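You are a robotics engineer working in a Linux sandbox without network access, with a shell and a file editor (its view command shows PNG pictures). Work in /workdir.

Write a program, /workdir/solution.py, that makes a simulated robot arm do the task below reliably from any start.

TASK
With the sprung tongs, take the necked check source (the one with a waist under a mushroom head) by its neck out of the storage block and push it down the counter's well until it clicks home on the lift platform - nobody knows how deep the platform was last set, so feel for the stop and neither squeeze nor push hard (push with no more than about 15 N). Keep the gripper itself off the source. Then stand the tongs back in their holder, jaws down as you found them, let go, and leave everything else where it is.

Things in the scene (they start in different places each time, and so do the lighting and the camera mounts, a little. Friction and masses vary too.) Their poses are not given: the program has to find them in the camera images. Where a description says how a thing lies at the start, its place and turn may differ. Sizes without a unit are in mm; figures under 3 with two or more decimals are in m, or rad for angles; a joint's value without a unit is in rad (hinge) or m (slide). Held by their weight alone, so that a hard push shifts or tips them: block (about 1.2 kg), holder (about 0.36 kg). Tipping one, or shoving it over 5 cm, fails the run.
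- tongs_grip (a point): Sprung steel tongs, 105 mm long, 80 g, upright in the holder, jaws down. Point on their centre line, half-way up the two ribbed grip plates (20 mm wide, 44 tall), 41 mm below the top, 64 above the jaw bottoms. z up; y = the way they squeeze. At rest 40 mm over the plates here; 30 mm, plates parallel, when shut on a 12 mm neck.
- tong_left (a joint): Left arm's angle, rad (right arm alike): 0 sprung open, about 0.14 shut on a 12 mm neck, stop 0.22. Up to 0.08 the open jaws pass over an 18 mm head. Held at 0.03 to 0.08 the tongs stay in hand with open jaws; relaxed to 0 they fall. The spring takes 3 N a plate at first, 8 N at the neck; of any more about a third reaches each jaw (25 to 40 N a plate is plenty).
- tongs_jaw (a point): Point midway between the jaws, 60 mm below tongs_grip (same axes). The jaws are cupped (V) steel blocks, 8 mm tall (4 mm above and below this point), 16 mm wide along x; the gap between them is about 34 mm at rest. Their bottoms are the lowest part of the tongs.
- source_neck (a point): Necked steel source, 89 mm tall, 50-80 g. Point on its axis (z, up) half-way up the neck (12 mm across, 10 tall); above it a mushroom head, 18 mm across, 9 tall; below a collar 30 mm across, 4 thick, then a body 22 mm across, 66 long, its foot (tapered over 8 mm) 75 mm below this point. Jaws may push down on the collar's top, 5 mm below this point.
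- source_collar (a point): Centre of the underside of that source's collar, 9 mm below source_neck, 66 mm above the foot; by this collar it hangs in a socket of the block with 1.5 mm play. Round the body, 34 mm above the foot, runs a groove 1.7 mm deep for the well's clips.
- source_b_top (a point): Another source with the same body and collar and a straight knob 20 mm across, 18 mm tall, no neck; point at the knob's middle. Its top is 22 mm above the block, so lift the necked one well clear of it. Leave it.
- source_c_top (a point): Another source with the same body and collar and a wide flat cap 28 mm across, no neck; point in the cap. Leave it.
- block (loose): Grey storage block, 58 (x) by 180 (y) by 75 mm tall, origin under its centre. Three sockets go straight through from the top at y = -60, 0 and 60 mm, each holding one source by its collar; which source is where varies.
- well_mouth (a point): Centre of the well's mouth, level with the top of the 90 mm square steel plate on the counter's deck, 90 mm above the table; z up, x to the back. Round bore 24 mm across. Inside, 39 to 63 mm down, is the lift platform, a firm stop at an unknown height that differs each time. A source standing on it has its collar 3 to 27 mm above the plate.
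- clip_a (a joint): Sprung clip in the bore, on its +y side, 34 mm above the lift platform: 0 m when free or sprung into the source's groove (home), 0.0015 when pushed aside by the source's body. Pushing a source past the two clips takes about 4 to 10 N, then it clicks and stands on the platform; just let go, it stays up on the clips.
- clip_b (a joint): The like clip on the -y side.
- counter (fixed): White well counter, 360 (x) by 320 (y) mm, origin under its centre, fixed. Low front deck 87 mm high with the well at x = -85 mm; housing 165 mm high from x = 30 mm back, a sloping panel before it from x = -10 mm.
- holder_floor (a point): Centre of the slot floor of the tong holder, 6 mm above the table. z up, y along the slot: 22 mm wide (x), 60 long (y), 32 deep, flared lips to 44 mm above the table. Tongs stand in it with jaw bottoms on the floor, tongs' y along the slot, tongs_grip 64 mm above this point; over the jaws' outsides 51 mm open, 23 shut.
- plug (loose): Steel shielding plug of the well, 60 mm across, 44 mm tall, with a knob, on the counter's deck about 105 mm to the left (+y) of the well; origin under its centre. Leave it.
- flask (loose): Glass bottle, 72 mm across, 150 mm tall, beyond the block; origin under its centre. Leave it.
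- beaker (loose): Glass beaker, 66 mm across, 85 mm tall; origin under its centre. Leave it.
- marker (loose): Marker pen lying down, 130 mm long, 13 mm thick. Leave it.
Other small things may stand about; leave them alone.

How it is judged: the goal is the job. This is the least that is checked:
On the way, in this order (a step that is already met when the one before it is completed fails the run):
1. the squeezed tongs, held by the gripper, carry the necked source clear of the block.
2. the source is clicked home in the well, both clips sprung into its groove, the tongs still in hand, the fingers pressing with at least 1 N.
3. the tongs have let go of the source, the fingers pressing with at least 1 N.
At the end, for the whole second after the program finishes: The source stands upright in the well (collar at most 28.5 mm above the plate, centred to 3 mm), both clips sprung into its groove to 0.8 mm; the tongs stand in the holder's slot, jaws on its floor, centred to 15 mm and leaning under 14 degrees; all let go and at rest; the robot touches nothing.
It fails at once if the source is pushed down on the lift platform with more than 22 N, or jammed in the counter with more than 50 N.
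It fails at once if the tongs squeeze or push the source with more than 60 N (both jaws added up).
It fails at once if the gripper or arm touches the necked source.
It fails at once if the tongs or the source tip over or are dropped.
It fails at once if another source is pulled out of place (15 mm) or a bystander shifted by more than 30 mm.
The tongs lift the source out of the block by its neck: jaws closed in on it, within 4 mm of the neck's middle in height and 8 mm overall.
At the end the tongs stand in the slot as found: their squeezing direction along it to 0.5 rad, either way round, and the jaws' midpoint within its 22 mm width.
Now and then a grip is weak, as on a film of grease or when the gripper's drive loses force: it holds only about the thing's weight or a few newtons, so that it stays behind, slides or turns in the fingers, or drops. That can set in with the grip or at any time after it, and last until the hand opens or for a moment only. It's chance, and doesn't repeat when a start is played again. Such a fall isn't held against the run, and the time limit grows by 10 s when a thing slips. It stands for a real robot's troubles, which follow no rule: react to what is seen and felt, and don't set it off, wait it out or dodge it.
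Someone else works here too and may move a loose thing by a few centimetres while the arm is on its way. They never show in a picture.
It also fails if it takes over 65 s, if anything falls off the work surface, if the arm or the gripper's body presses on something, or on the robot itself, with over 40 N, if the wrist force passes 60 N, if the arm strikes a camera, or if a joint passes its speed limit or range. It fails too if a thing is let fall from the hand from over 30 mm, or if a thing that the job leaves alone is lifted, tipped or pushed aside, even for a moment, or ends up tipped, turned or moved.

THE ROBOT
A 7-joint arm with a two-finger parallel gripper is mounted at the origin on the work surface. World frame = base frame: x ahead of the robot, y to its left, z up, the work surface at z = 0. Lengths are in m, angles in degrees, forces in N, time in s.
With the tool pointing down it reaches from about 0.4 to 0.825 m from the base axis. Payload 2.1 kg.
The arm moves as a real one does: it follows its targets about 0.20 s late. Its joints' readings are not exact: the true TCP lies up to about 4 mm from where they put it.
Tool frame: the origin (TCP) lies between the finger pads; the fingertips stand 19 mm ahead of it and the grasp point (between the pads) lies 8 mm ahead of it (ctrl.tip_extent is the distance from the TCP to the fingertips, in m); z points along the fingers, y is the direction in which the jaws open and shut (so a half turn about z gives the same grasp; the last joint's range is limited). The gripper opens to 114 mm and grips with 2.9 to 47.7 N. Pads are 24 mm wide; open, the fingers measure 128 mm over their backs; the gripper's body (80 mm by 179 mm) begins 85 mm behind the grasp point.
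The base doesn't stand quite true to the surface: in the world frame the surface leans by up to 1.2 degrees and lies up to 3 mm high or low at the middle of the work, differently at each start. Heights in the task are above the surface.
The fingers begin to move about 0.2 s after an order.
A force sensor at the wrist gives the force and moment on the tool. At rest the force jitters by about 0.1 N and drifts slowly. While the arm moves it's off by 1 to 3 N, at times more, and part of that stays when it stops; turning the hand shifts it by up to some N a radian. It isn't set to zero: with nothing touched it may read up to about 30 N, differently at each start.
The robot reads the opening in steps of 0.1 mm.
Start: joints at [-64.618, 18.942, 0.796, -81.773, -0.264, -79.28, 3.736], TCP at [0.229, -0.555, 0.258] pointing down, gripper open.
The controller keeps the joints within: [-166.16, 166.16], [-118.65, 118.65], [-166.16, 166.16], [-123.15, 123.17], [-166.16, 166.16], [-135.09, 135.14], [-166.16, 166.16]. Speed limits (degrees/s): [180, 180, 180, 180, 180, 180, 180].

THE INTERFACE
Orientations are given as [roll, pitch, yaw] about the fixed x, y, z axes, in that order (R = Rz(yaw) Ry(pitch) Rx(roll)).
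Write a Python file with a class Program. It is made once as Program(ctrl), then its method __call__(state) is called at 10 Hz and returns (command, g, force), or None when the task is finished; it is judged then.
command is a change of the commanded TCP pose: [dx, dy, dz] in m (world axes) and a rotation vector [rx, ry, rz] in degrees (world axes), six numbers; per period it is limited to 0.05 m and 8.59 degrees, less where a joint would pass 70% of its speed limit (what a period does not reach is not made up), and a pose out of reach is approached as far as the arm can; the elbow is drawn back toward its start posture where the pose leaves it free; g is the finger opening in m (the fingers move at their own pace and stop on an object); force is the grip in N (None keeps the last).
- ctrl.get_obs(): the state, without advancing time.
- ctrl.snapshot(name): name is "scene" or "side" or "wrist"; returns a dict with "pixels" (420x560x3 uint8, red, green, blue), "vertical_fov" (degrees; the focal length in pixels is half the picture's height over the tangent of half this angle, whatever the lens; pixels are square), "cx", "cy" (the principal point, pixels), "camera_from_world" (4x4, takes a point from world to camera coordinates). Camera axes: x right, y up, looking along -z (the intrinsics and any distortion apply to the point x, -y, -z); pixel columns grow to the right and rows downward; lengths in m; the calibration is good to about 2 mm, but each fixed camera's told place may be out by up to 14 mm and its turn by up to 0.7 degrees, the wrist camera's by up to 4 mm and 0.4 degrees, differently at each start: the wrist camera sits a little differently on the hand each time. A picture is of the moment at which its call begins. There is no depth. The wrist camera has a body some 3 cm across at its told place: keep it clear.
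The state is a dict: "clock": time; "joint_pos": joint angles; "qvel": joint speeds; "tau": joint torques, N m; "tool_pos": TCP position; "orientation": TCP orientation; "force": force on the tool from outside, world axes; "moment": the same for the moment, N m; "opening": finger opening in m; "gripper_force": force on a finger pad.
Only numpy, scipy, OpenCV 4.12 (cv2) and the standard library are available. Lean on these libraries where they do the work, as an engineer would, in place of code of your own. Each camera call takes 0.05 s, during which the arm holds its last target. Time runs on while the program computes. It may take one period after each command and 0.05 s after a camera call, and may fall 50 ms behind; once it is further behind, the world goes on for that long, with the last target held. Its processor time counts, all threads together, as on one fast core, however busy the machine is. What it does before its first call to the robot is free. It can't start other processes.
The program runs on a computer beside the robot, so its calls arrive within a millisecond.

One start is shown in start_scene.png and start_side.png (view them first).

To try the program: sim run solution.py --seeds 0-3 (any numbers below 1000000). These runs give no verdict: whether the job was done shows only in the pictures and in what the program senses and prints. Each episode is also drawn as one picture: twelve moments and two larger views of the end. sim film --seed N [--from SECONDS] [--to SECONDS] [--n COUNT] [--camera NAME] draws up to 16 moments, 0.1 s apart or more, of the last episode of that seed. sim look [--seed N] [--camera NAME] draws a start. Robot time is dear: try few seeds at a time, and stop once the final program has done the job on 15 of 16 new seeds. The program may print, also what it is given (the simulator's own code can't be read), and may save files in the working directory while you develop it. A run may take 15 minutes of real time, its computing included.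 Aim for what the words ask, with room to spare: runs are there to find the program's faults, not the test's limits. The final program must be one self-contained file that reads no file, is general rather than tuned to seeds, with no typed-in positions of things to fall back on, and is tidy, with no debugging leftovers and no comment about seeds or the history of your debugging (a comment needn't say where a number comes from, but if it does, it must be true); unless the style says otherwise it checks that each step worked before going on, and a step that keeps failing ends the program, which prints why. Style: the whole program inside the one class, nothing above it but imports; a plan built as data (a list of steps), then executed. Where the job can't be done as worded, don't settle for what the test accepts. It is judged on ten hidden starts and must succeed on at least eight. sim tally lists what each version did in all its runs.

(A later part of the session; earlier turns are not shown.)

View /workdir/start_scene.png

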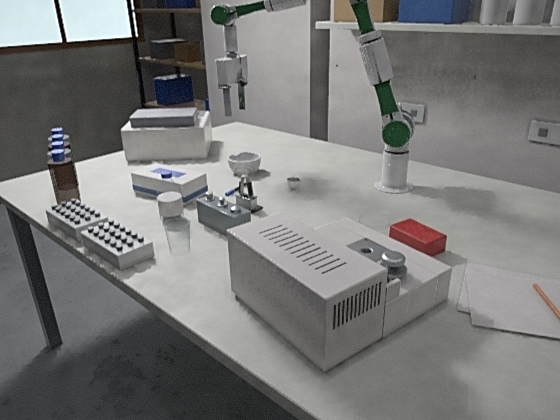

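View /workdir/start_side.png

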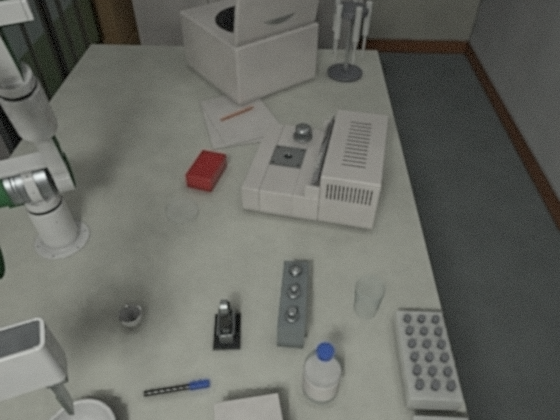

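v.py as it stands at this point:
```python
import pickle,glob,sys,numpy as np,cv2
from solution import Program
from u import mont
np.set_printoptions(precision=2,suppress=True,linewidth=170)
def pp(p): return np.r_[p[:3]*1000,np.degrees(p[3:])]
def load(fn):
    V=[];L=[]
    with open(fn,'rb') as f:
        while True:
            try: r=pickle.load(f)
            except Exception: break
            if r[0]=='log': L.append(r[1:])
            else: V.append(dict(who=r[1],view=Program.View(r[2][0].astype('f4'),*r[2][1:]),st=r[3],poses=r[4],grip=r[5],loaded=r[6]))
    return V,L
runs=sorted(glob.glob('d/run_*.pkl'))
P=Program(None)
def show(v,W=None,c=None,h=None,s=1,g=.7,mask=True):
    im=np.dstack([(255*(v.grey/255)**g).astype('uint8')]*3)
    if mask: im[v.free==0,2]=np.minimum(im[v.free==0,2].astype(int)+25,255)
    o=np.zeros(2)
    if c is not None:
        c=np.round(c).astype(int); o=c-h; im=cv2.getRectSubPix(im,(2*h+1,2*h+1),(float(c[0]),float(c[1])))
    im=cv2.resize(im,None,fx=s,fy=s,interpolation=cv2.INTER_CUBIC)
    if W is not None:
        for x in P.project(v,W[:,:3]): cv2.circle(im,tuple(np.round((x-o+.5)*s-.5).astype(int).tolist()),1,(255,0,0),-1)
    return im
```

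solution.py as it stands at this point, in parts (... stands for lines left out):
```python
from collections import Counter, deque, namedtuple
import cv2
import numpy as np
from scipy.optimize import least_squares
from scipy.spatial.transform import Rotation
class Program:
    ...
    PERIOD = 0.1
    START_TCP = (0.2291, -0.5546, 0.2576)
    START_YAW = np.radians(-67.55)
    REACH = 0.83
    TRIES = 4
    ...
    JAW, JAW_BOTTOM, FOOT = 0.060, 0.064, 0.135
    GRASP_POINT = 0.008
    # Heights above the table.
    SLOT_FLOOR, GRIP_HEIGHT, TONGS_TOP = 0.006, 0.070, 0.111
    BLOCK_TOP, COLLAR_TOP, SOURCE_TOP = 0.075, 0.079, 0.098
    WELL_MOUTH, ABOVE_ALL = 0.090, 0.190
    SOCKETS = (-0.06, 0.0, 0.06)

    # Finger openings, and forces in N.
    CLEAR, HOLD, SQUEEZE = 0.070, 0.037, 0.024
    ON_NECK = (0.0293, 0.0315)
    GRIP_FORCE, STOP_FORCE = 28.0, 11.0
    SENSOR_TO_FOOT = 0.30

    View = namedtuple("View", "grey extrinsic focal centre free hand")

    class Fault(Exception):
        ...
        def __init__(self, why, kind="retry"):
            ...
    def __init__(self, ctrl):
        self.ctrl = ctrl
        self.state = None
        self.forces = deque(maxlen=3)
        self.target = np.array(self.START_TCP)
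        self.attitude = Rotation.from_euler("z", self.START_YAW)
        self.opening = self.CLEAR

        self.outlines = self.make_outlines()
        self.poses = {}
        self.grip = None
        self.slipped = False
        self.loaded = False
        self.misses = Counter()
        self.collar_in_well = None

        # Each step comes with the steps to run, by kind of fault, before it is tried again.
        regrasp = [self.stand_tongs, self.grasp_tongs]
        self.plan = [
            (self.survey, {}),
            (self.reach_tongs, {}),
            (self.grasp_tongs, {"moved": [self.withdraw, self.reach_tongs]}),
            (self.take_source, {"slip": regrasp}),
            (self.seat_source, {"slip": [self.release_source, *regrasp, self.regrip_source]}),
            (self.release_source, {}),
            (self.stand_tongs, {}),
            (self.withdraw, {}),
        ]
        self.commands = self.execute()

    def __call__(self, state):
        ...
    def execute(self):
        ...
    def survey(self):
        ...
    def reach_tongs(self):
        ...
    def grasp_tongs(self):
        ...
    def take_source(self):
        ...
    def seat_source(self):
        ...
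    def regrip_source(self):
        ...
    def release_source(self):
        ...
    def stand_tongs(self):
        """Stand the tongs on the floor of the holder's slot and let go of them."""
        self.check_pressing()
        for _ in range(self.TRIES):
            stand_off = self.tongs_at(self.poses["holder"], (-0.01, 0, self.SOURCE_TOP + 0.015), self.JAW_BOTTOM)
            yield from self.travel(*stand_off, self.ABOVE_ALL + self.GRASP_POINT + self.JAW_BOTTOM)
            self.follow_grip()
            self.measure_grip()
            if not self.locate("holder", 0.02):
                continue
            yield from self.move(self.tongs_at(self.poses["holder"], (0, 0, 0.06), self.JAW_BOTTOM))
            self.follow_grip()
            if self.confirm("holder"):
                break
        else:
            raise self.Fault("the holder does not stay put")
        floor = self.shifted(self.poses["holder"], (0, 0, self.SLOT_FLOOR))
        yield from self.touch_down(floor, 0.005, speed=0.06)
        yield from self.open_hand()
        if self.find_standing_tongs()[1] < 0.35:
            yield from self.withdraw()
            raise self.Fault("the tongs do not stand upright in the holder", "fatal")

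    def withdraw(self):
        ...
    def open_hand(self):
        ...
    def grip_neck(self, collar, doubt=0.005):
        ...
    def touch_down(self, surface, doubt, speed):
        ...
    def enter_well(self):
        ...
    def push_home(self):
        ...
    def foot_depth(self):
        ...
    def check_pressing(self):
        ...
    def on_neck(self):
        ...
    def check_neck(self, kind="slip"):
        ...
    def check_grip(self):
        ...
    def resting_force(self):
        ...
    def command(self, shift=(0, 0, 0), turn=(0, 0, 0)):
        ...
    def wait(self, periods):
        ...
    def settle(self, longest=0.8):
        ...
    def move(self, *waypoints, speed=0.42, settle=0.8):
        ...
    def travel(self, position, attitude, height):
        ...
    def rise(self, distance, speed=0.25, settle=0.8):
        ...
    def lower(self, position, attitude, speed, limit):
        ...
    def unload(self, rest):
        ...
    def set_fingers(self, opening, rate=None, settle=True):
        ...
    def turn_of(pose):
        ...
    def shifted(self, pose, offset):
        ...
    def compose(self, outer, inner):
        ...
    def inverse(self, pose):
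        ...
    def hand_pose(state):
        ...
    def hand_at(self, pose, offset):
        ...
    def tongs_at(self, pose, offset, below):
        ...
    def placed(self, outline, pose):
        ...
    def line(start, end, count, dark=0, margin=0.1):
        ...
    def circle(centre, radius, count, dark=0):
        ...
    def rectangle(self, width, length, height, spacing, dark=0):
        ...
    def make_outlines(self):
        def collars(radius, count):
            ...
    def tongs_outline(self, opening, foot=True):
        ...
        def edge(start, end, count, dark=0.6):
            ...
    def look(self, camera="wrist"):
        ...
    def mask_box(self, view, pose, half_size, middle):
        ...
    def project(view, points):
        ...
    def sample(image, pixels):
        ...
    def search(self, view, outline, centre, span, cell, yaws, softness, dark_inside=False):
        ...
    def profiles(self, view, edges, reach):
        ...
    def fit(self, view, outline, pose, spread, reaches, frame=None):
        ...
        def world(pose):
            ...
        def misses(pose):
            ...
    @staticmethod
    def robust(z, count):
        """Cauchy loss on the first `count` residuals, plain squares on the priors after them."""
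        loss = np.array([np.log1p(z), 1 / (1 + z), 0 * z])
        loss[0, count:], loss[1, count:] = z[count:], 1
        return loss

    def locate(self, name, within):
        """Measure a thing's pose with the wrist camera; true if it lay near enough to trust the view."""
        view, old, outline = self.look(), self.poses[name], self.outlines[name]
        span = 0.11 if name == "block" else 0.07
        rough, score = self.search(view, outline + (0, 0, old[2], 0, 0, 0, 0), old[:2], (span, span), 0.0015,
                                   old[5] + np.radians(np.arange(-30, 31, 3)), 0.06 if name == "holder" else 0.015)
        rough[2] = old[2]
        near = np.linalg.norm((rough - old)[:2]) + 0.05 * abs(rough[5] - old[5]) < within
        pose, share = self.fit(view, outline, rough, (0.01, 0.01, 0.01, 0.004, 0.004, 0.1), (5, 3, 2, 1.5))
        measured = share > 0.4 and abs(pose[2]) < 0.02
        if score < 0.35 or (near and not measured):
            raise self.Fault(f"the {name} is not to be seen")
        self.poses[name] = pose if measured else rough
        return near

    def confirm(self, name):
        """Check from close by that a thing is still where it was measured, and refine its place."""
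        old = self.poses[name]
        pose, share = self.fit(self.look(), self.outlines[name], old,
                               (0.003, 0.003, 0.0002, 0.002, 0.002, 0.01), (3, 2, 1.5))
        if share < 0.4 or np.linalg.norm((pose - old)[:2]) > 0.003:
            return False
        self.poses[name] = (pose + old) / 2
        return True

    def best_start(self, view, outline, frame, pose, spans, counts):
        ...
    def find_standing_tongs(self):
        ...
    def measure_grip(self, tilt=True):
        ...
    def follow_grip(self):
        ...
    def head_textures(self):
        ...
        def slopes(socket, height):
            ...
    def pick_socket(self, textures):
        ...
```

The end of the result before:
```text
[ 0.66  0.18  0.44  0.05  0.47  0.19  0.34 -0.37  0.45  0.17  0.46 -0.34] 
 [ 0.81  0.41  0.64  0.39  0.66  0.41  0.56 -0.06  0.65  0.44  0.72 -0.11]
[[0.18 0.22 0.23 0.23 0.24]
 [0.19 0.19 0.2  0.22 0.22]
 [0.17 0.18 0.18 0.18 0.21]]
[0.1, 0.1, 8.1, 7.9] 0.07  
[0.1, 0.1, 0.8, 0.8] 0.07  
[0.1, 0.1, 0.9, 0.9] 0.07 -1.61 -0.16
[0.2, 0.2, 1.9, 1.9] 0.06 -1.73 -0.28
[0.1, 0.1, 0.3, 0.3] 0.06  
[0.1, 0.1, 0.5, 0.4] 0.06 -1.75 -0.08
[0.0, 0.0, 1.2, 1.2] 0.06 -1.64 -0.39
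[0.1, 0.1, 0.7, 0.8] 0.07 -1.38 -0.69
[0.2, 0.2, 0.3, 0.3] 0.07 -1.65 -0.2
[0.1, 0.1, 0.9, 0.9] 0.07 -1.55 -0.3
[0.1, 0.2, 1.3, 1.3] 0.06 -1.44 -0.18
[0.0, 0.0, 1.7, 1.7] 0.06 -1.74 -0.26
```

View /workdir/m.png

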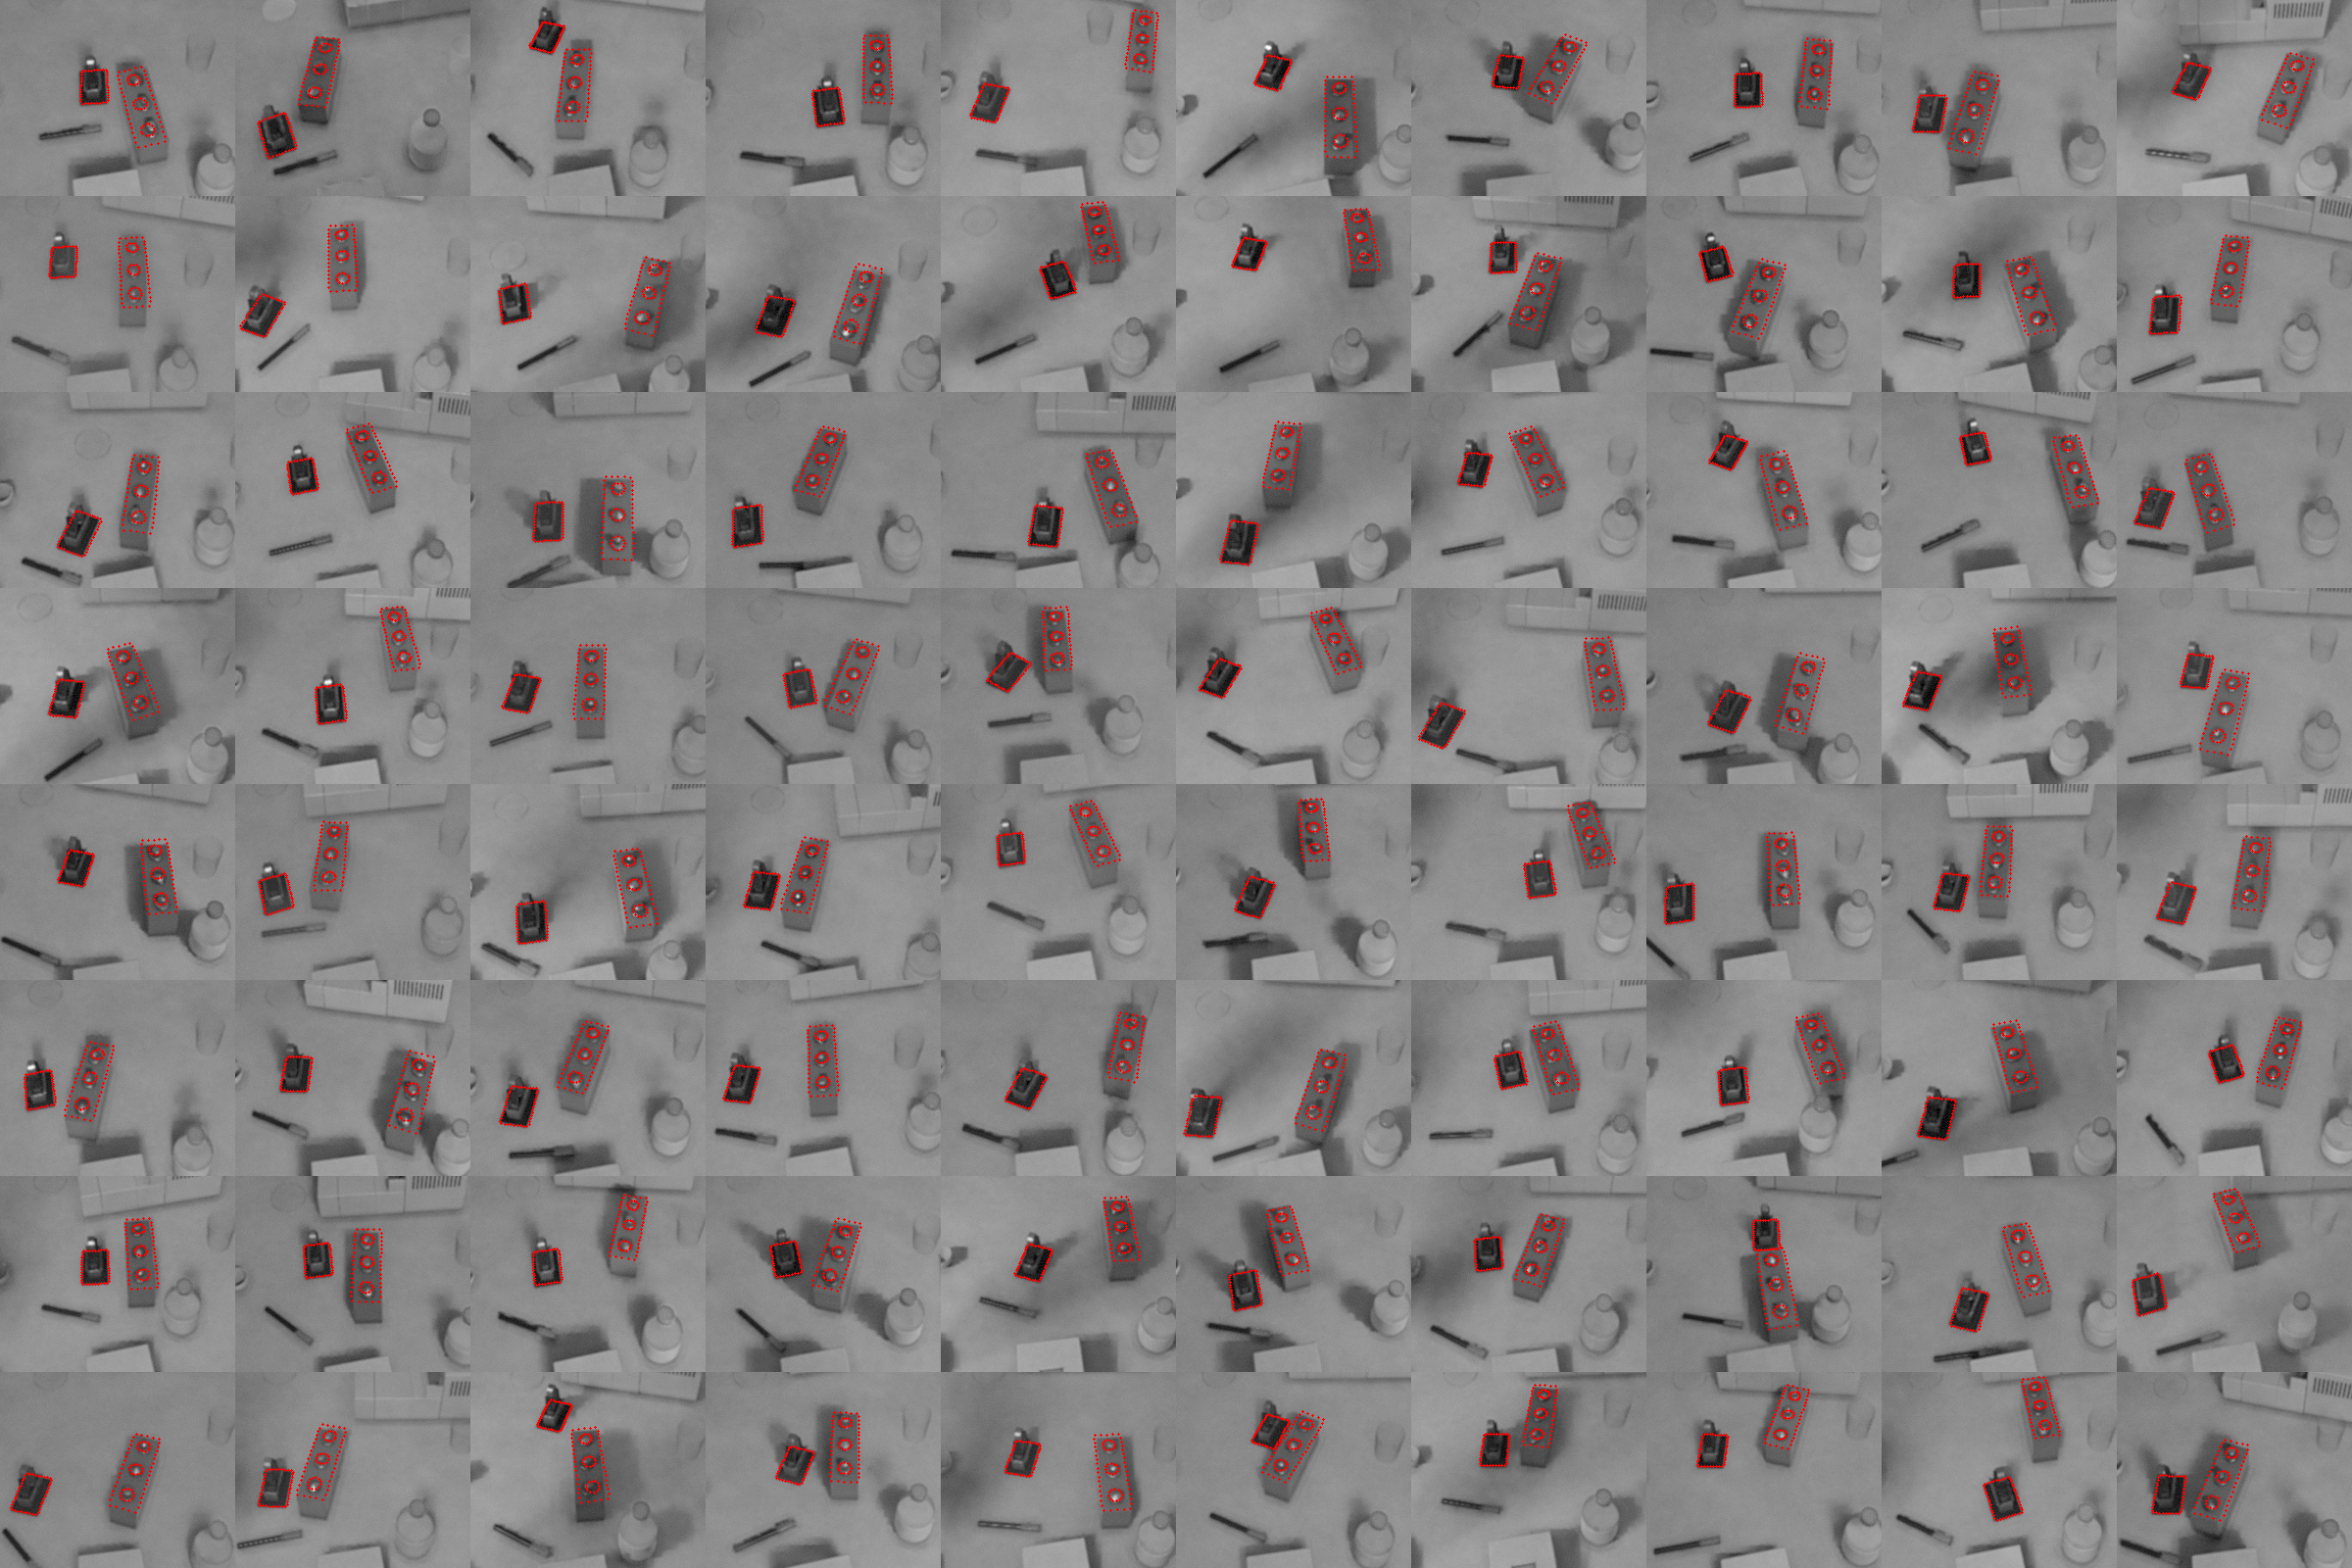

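```bash
cd /workdir; python3 - <<'E'
s=open('solution.py').read()
def rep(a,b):
    global s
    assert s.count(a)==1,(a,s.count(a)); s=s.replace(a,b)
rep("0.070, 0.037, 0.024","0.066, 0.037, 0.024")
rep('''        old = self.poses[name]
        pose, share = self.fit(self.look(), self.outlines[name], old,
                               (0.003, 0.003, 0.0002, 0.002, 0.002, 0.01), (3, 2, 1.5))
        if share < 0.4 or np.linalg.norm((pose - old)[:2]) > 0.003:
            return False
''','''        view, old = self.look(), self.poses[name]
        if name != "well" and np.linalg.norm((self.search_near(view, name)[0] - old)[:2]) > 0.012:
            return False
        pose, share = self.fit(view, self.outlines[name], old, (0.003, 0.003, 0.0002, 0.002, 0.002, 0.01), (3, 2, 1.5))
        if share < 0.33 or np.linalg.norm((pose - old)[:2]) > 0.003:
            return False
''')
i=s.index('        span = 0.11'); j=s.index('        near = np')
s=s[:i]+'        rough, score = self.search_near(view, name)\n'+s[j:]
rep('''    def locate(self''','''    def search_near(self, view, name):
        """Search for a thing about its last known pose."""
        old = self.poses[name]
        span = 0.11 if name == "block" else 0.07
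        pose, score = self.search(view, self.outlines[name] + (0, 0, old[2], 0, 0, 0, 0), old[:2], (span, span), 0.0015,
                                  old[5] + np.radians(np.arange(-30, 31, 3)), 0.06 if name == "holder" else 0.015)
        pose[2] = old[2]
        return pose, score

    def locate(self''')
open('solution.py','w').write(s)
E
cat > t14.py <<'E'
from v import *
rng=np.random.default_rng(0); out=[]
for f in runs[6:]:
  V,L=load(f)
  for x in [x for x in V if x['who']=='follow_grip'][::2]:
    P.look=lambda:x['view'];P.state=x['st'];P.loaded=x['loaded']
    d=np.array([0,0,rng.uniform(-.018,.018),0,rng.uniform(-.2,.2)*(rng.random()<.5),0])
    P.grip=x['grip']+d; P.slipped=False; P.follow_grip(); e=P.grip-x['grip']
    out.append([x['st']['clock'],x['loaded'],d[2]*1000,d[4]*57,P.slipped,e[0]*1000,e[2]*1000,e[4]*57])
o=np.array(out); bad=(abs(o[:,6])>3)|(abs(o[:,7])>3); print(len(o),bad.sum(),np.std(o[~bad,5:],0)); print(o[bad])
E
python3 t14.py
cat > inj.py <<'E'
Dev=Program
class Program(Dev):
    weak=False; used=set()
    def __call__(s,st):
        r=super().__call__(st)
        if r is None: return r
        g=s.commands; n=[]
        while g is not None and hasattr(g,'gi_code'): n.append(g.gi_code.co_name); g=g.gi_yieldfrom
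        c,o,f=r
        if o>.06: s.weak=False
        def on(k,cond):
            if k in MODE and k not in s.used and cond: s.used.add(k); s.weak=k; print('INJECT',k,st['clock'])
        on('stay','grasp_tongs' in n and 'rise' in n)
        on('neck','grip_neck' in n and o<.034)
        on('push','push_home' in n and s.foot_depth()>.033)
        if s.weak=='stay': o=max(o,.0435)
        elif s.weak: f=4.5
        return c,o,f
    def pick_socket(s,t):
        r=super().pick_socket(t)
        if 'knob' in MODE and 'knob' not in s.used: s.used.add('knob'); print('INJECT knob'); return s.SOCKETS[int(t[:,0].argmin())]
        return r
E
for m in "0 stay,neck" "1 push" "5 knob"; do set -- $m; (cat solution.py devtail.py; echo "MODE='$2'"; cat inj.py) > inj_$1.py; sim run inj_$1.py --seeds $1; done
```

```text
68 8 [0.48 1.03 0.51]
[[15.72  1.    3.84  0.    0.    0.    3.84  0.  ]
 [28.07  1.    4.15 -0.    0.    0.    4.15  0.  ]
 [32.39  1.   -3.44 -6.87  0.    0.   -3.44 -6.87]
 [25.1   1.   -3.07  0.    0.    0.   -3.07  0.  ]
 [24.18  1.   -5.6  -0.    0.    0.   -5.6   0.  ]
 [30.68  1.   -3.14  0.    0.    0.   -3.14  0.  ]
 [ 8.12  0.    3.38  7.94  0.    0.    3.38  7.94]
 [22.58  1.   -3.76  0.    0.    0.   -3.76  0.  ]]
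seed 0: stopped at 65.00 s: out of time (65.0 s, 0.5 s of it while the program computed)
  peaks (forces smoothed over 0.04 s; joint_speed as a share of its limit): {'wrist_N': 9.92, 'joint_speed': 0.35}
  printed:
    d/run_1799225259478.pkl
    2.7 holder [ 473.7 -208.7    0.     0.    -0.     6.7] moved [-3.3  1.3  1.7] 0.75 1.00
    4.5  confirm holder True [ 0.1 -0.9  0.1 -0.  -0.   0. ] 0.97
    standing [ 0.7 -2.6] 0.79
    6.0   grip [-0.2 -2.7 -7.9  0.1 -0.1  0. ] 0.44 op 37.0 F 4.2
    INJECT stay 5.975
    8.5 s, grasp_tongs: the tongs are not in the hand
    9.0  confirm holder True [ 0.3 -0.4  0.1 -0.  -0.  -0. ] 1.00
    standing [ 0.5 -4.2] 0.67
    10.5   grip [-0.2 -2.4 -7.8  0.2  0.   0.1] 0.43 op 37.0 F 4.2
    13.4   grip [-0.3 -1.9 -7.8  1.3  0.5  0.2] 0.81 op 37.0 F 4.2
    13.4 block [ 589.9 -296.5   -0.7    0.2    0.    13.9] moved [ 7.9  3.5 -1.1] 0.77 0.81
    socket 0.0 [-50.8 -26.2 -30.5 -30.2 -31.1 -45.1]
    14.6  confirm block True [-0.   0.1  0.1 -0.   0.1  0.3] 0.75
    18.2 touch err [-0.2  0.1 -0.4]
    INJECT neck 18.225
    20.6 s, take_source: the jaws are not on the neck (fingers 36.6 mm apart)
    22.9   grip [-0.2 -1.8 -7.8  1.4  0.3  0.1] 0.89 op 37.0 F 4.2
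    22.9 holder [ 474.  -208.3   -0.3   -0.    -0.     6.7] moved [0. 1. 0.] 0.76 1.00
    24.0  confirm holder True [-0.2 -0.6  0.1 -0.   0.  -0.1] 1.00
    27.0 touch err [ 0.  -0.   0.3]
    standing [ 0.2 -2.1] 0.77
    28.5  confirm holder True [ 0.1 -1.   0.1 -0.  -0.  -0. ] 0.97
    standing [ 0.2 -1.8] 0.85
    30.0   grip [-0.6 -2.6 -7.8  0.2 -0.   0. ] 0.44 op 37.0 F 4.2
    32.9   grip [-0.5 -1.9 -7.8  1.7  0.1 -0.1] 0.88 op 37.0 F 4.2
    32.9 block [ 589.9 -296.4   -0.5    0.2    0.    13.9] moved [-0.1  0.  -0.2] 0.75 0.79
    socket 0.0 [-51.9 -26.2 -30.5 -29.7 -31.2 -44.9]
    34.0  confirm block True [0.1 0.  0.1 0.  0.1 0.3] 0.70
    37.2 touch err [ 0.1 -0.1 -1.2]
    43.6   grip [-0.9 -1.7 -7.8  0.7 -0.1 -0.2] 0.81 op 30.1 F 28.0
    43.6 well [497.6 298.8   6.    0.1   0.  -11.4] moved [ -0.4 -10.2  -1.4] 0.85 0.97
    44.7  confirm well True [ 0.1  0.7 -0.  -0.   0.   0.1] 0.92
    The source stands on the platform, 61 mm down; the click was felt.
    60.3   grip [-0.5 -1.9 -7.8  1.7  0.1 -0.2] 0.92 op 37.0 F 4.2
    60.3 holder [ 474.4 -208.2    0.2   -0.    -0.     6.6] moved [ 0.4  0.8 -0.1] 0.76 1.00
    61.4  confirm holder True [-0.4 -0.6  0.  -0.  -0.   0. ] 1.00
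    64.7 touch err [ 0.1  0.  -0.5]
seed 0 drawn, picture: /workdir/pics/film_16_0.png
1 run
seed 1: stopped at 65.00 s: out of time (65.0 s, 0.76 s of it while the program computed)
  peaks (forces smoothed over 0.04 s; joint_speed as a share of its limit): {'wrist_N': 2.56, 'joint_speed': 0.45}
  printed:
    d/run_1799225363525.pkl
    3.1 holder [ 359.2 -307.9    5.3    0.     0.    21.3] moved [-6.8 13.1  1.3] 0.67 0.98
    4.9  confirm holder True [-0.1 -0.3 -0.1  0.   0.  -0.3] 0.97
    standing [ 2.2 -1. ] 0.44
    6.4   grip [-0.1  2.3 -7.9  0.2  0.1  0. ] 0.56 op 37.0 F 4.3
    9.5   grip [-0.8  2.3 -7.9  0.6  1.4 -0.5] 0.75 op 37.0 F 4.3
    9.5 block [ 450.8 -190.2    1.4   -0.1    0.1   -7.2] moved [-5.2 13.8  2.8] 0.75 0.65
    socket 0.06 [-38.8 -49.1 -54.  -33.4 -38.8 -31.7]
    10.8  confirm block True [-0.9 -0.3 -0.   0.   0.1 -0.1] 0.73
    13.5 touch err [-0.   0.   1.5]
    18.9   grip [-1.   2.4 -7.9  0.2  2.   0.4] 0.93 op 30.1 F 28.0
    18.9 well [569.6 157.2   0.3   0.    0.    9.9] moved [-9.4 16.2 -0.1] 0.88 0.99
    20.0  confirm well True [0.2 0.1 0.  0.  0.  0.1] 1.00
    INJECT push 24.575
    25.1 s, seat_source: the grip gave way during the push
    29.6   grip [-0.8  2.4 -7.9  0.4  1.5 -0.3] 0.82 op 37.0 F 4.3
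    29.6 holder [ 359.5 -307.6    4.    -0.     0.    21.1] moved [ 0.3  0.4 -0. ] 0.67 1.00
    30.7  confirm holder True [-0.4 -0.4  0.  -0.  -0.  -0. ] 1.00
    33.7 touch err [ 0.  -0.1  0.9]
    standing [ 1.5 -0.7] 0.50
    35.4  confirm holder True [-0.5 -0.6  0.  -0.  -0.   0. ] 0.97
    standing [ 1.7 -0.4] 0.50
    36.8   grip [ 0.1  1.8 -7.4 -0.1  0.   0. ] 0.40 op 37.0 F 4.2
    41.6   grip [-0.7  2.3 -7.4  0.8  1.8  0.3] 0.81 op 37.0 F 4.2
    47.5 s, regrip_source: the jaws met nothing where they should
    47.9   grip [-0.7  2.2 -7.4  0.5  2.1  0.4] 0.82 op 37.0 F 4.2
    53.9 s, regrip_source: the jaws met nothing where they should
    54.2   grip [-0.7  2.3 -7.4  0.7  1.8  0.3] 0.81 op 37.0 F 4.2
    60.2 s, regrip_source: the jaws met nothing where they should
    60.5   grip [-0.7  2.2 -7.4  0.6  1.9  0.3] 0.83 op 37.0 F 4.2
seed 1 drawn, picture: /workdir/pics/film_17_1.png
1 run
seed 5: ran (49.71 s, 0.46 s of it while the program computed)
  peaks (forces smoothed over 0.04 s; joint_speed as a share of its limit): {'wrist_N': 10.46, 'joint_speed': 0.27}
  printed:
    d/run_1799225459493.pkl
    2.8 holder [ 463.9 -142.8   -6.6    0.    -0.   -22.5] moved [ 4.9 -1.8 -7.5] 0.81 0.93
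    4.7  confirm holder True [-0.6 -0.8  0.   0.  -0.   0.5] 0.90
    standing [ 1.2 -2.2] 0.75
    6.2   grip [-0.1 -2.7 -7.9  0.1  0.1  0. ] 0.49 op 37.0 F 4.1
    9.6   grip [-0.2 -1.9 -7.9  1.7  0.3 -0.8] 0.82 op 37.0 F 4.1
    9.6 block [ 612.  -305.5   -8.9    0.2    0.    -3.3] moved [ 3.  -5.5  1.7] 0.71 0.79
    socket 0.06 [-53.5 -29.9 -28.7 -43.  -28.9 -30.9]
    INJECT knob
    11.0  confirm block True [ 0.8  1.6 -0.  -0.  -0.   0.4] 0.54
    14.3 touch err [-0.1 -0.  -1.8]
    16.7 s, take_source: the jaws are not on the neck (fingers 34.4 mm apart)
    17.8   grip [-0.2 -1.9 -7.9  1.8  0.4 -0.8] 0.83 op 37.0 F 4.1
    17.8 block [ 612.  -305.4   -9.2    0.     0.    -3.2] moved [-0.3 -0.7 -0.2] 0.78 0.75
    socket 0.06 [-54.  -29.2 -28.7 -43.2 -28.8 -28.6]
    19.1  confirm block True [-1.7  0.4 -0.   0.  -0.   1. ] 0.61
    22.4 touch err [-0.   0.   0.2]
    28.6   grip [-0.7 -1.8 -7.9  0.4  0.5 -0.1] 0.82 op 30.1 F 28.0
    28.6 well [489.3 286.6   2.    0.1   0.   -5.5] moved [  6.3 -19.4  -0.5] 0.90 0.96
    29.9  confirm well True [0.2 1.1 0.  0.  0.  0.2] 0.89
    The source stands on the platform, 43 mm down; the click was felt.
    41.9   grip [-0.2 -1.9 -7.9  1.7  0.4 -0.8] 0.82 op 37.0 F 4.1
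    41.9 holder [ 463.6 -142.9   -6.9   -0.     0.   -22.6] moved [-0.   0.3 -0.4] 0.79 0.92
    43.0  confirm holder True [-0.1 -0.1  0.   0.   0.  -0. ] 1.00
    46.1 touch err [-0.1  0.1  0.1]
    standing [ 0.5 -2.3] 0.71
    Done: the source is home and the tongs stand in their holder.
seed 5 drawn, picture: /workdir/pics/film_18_5.png
1 run
```

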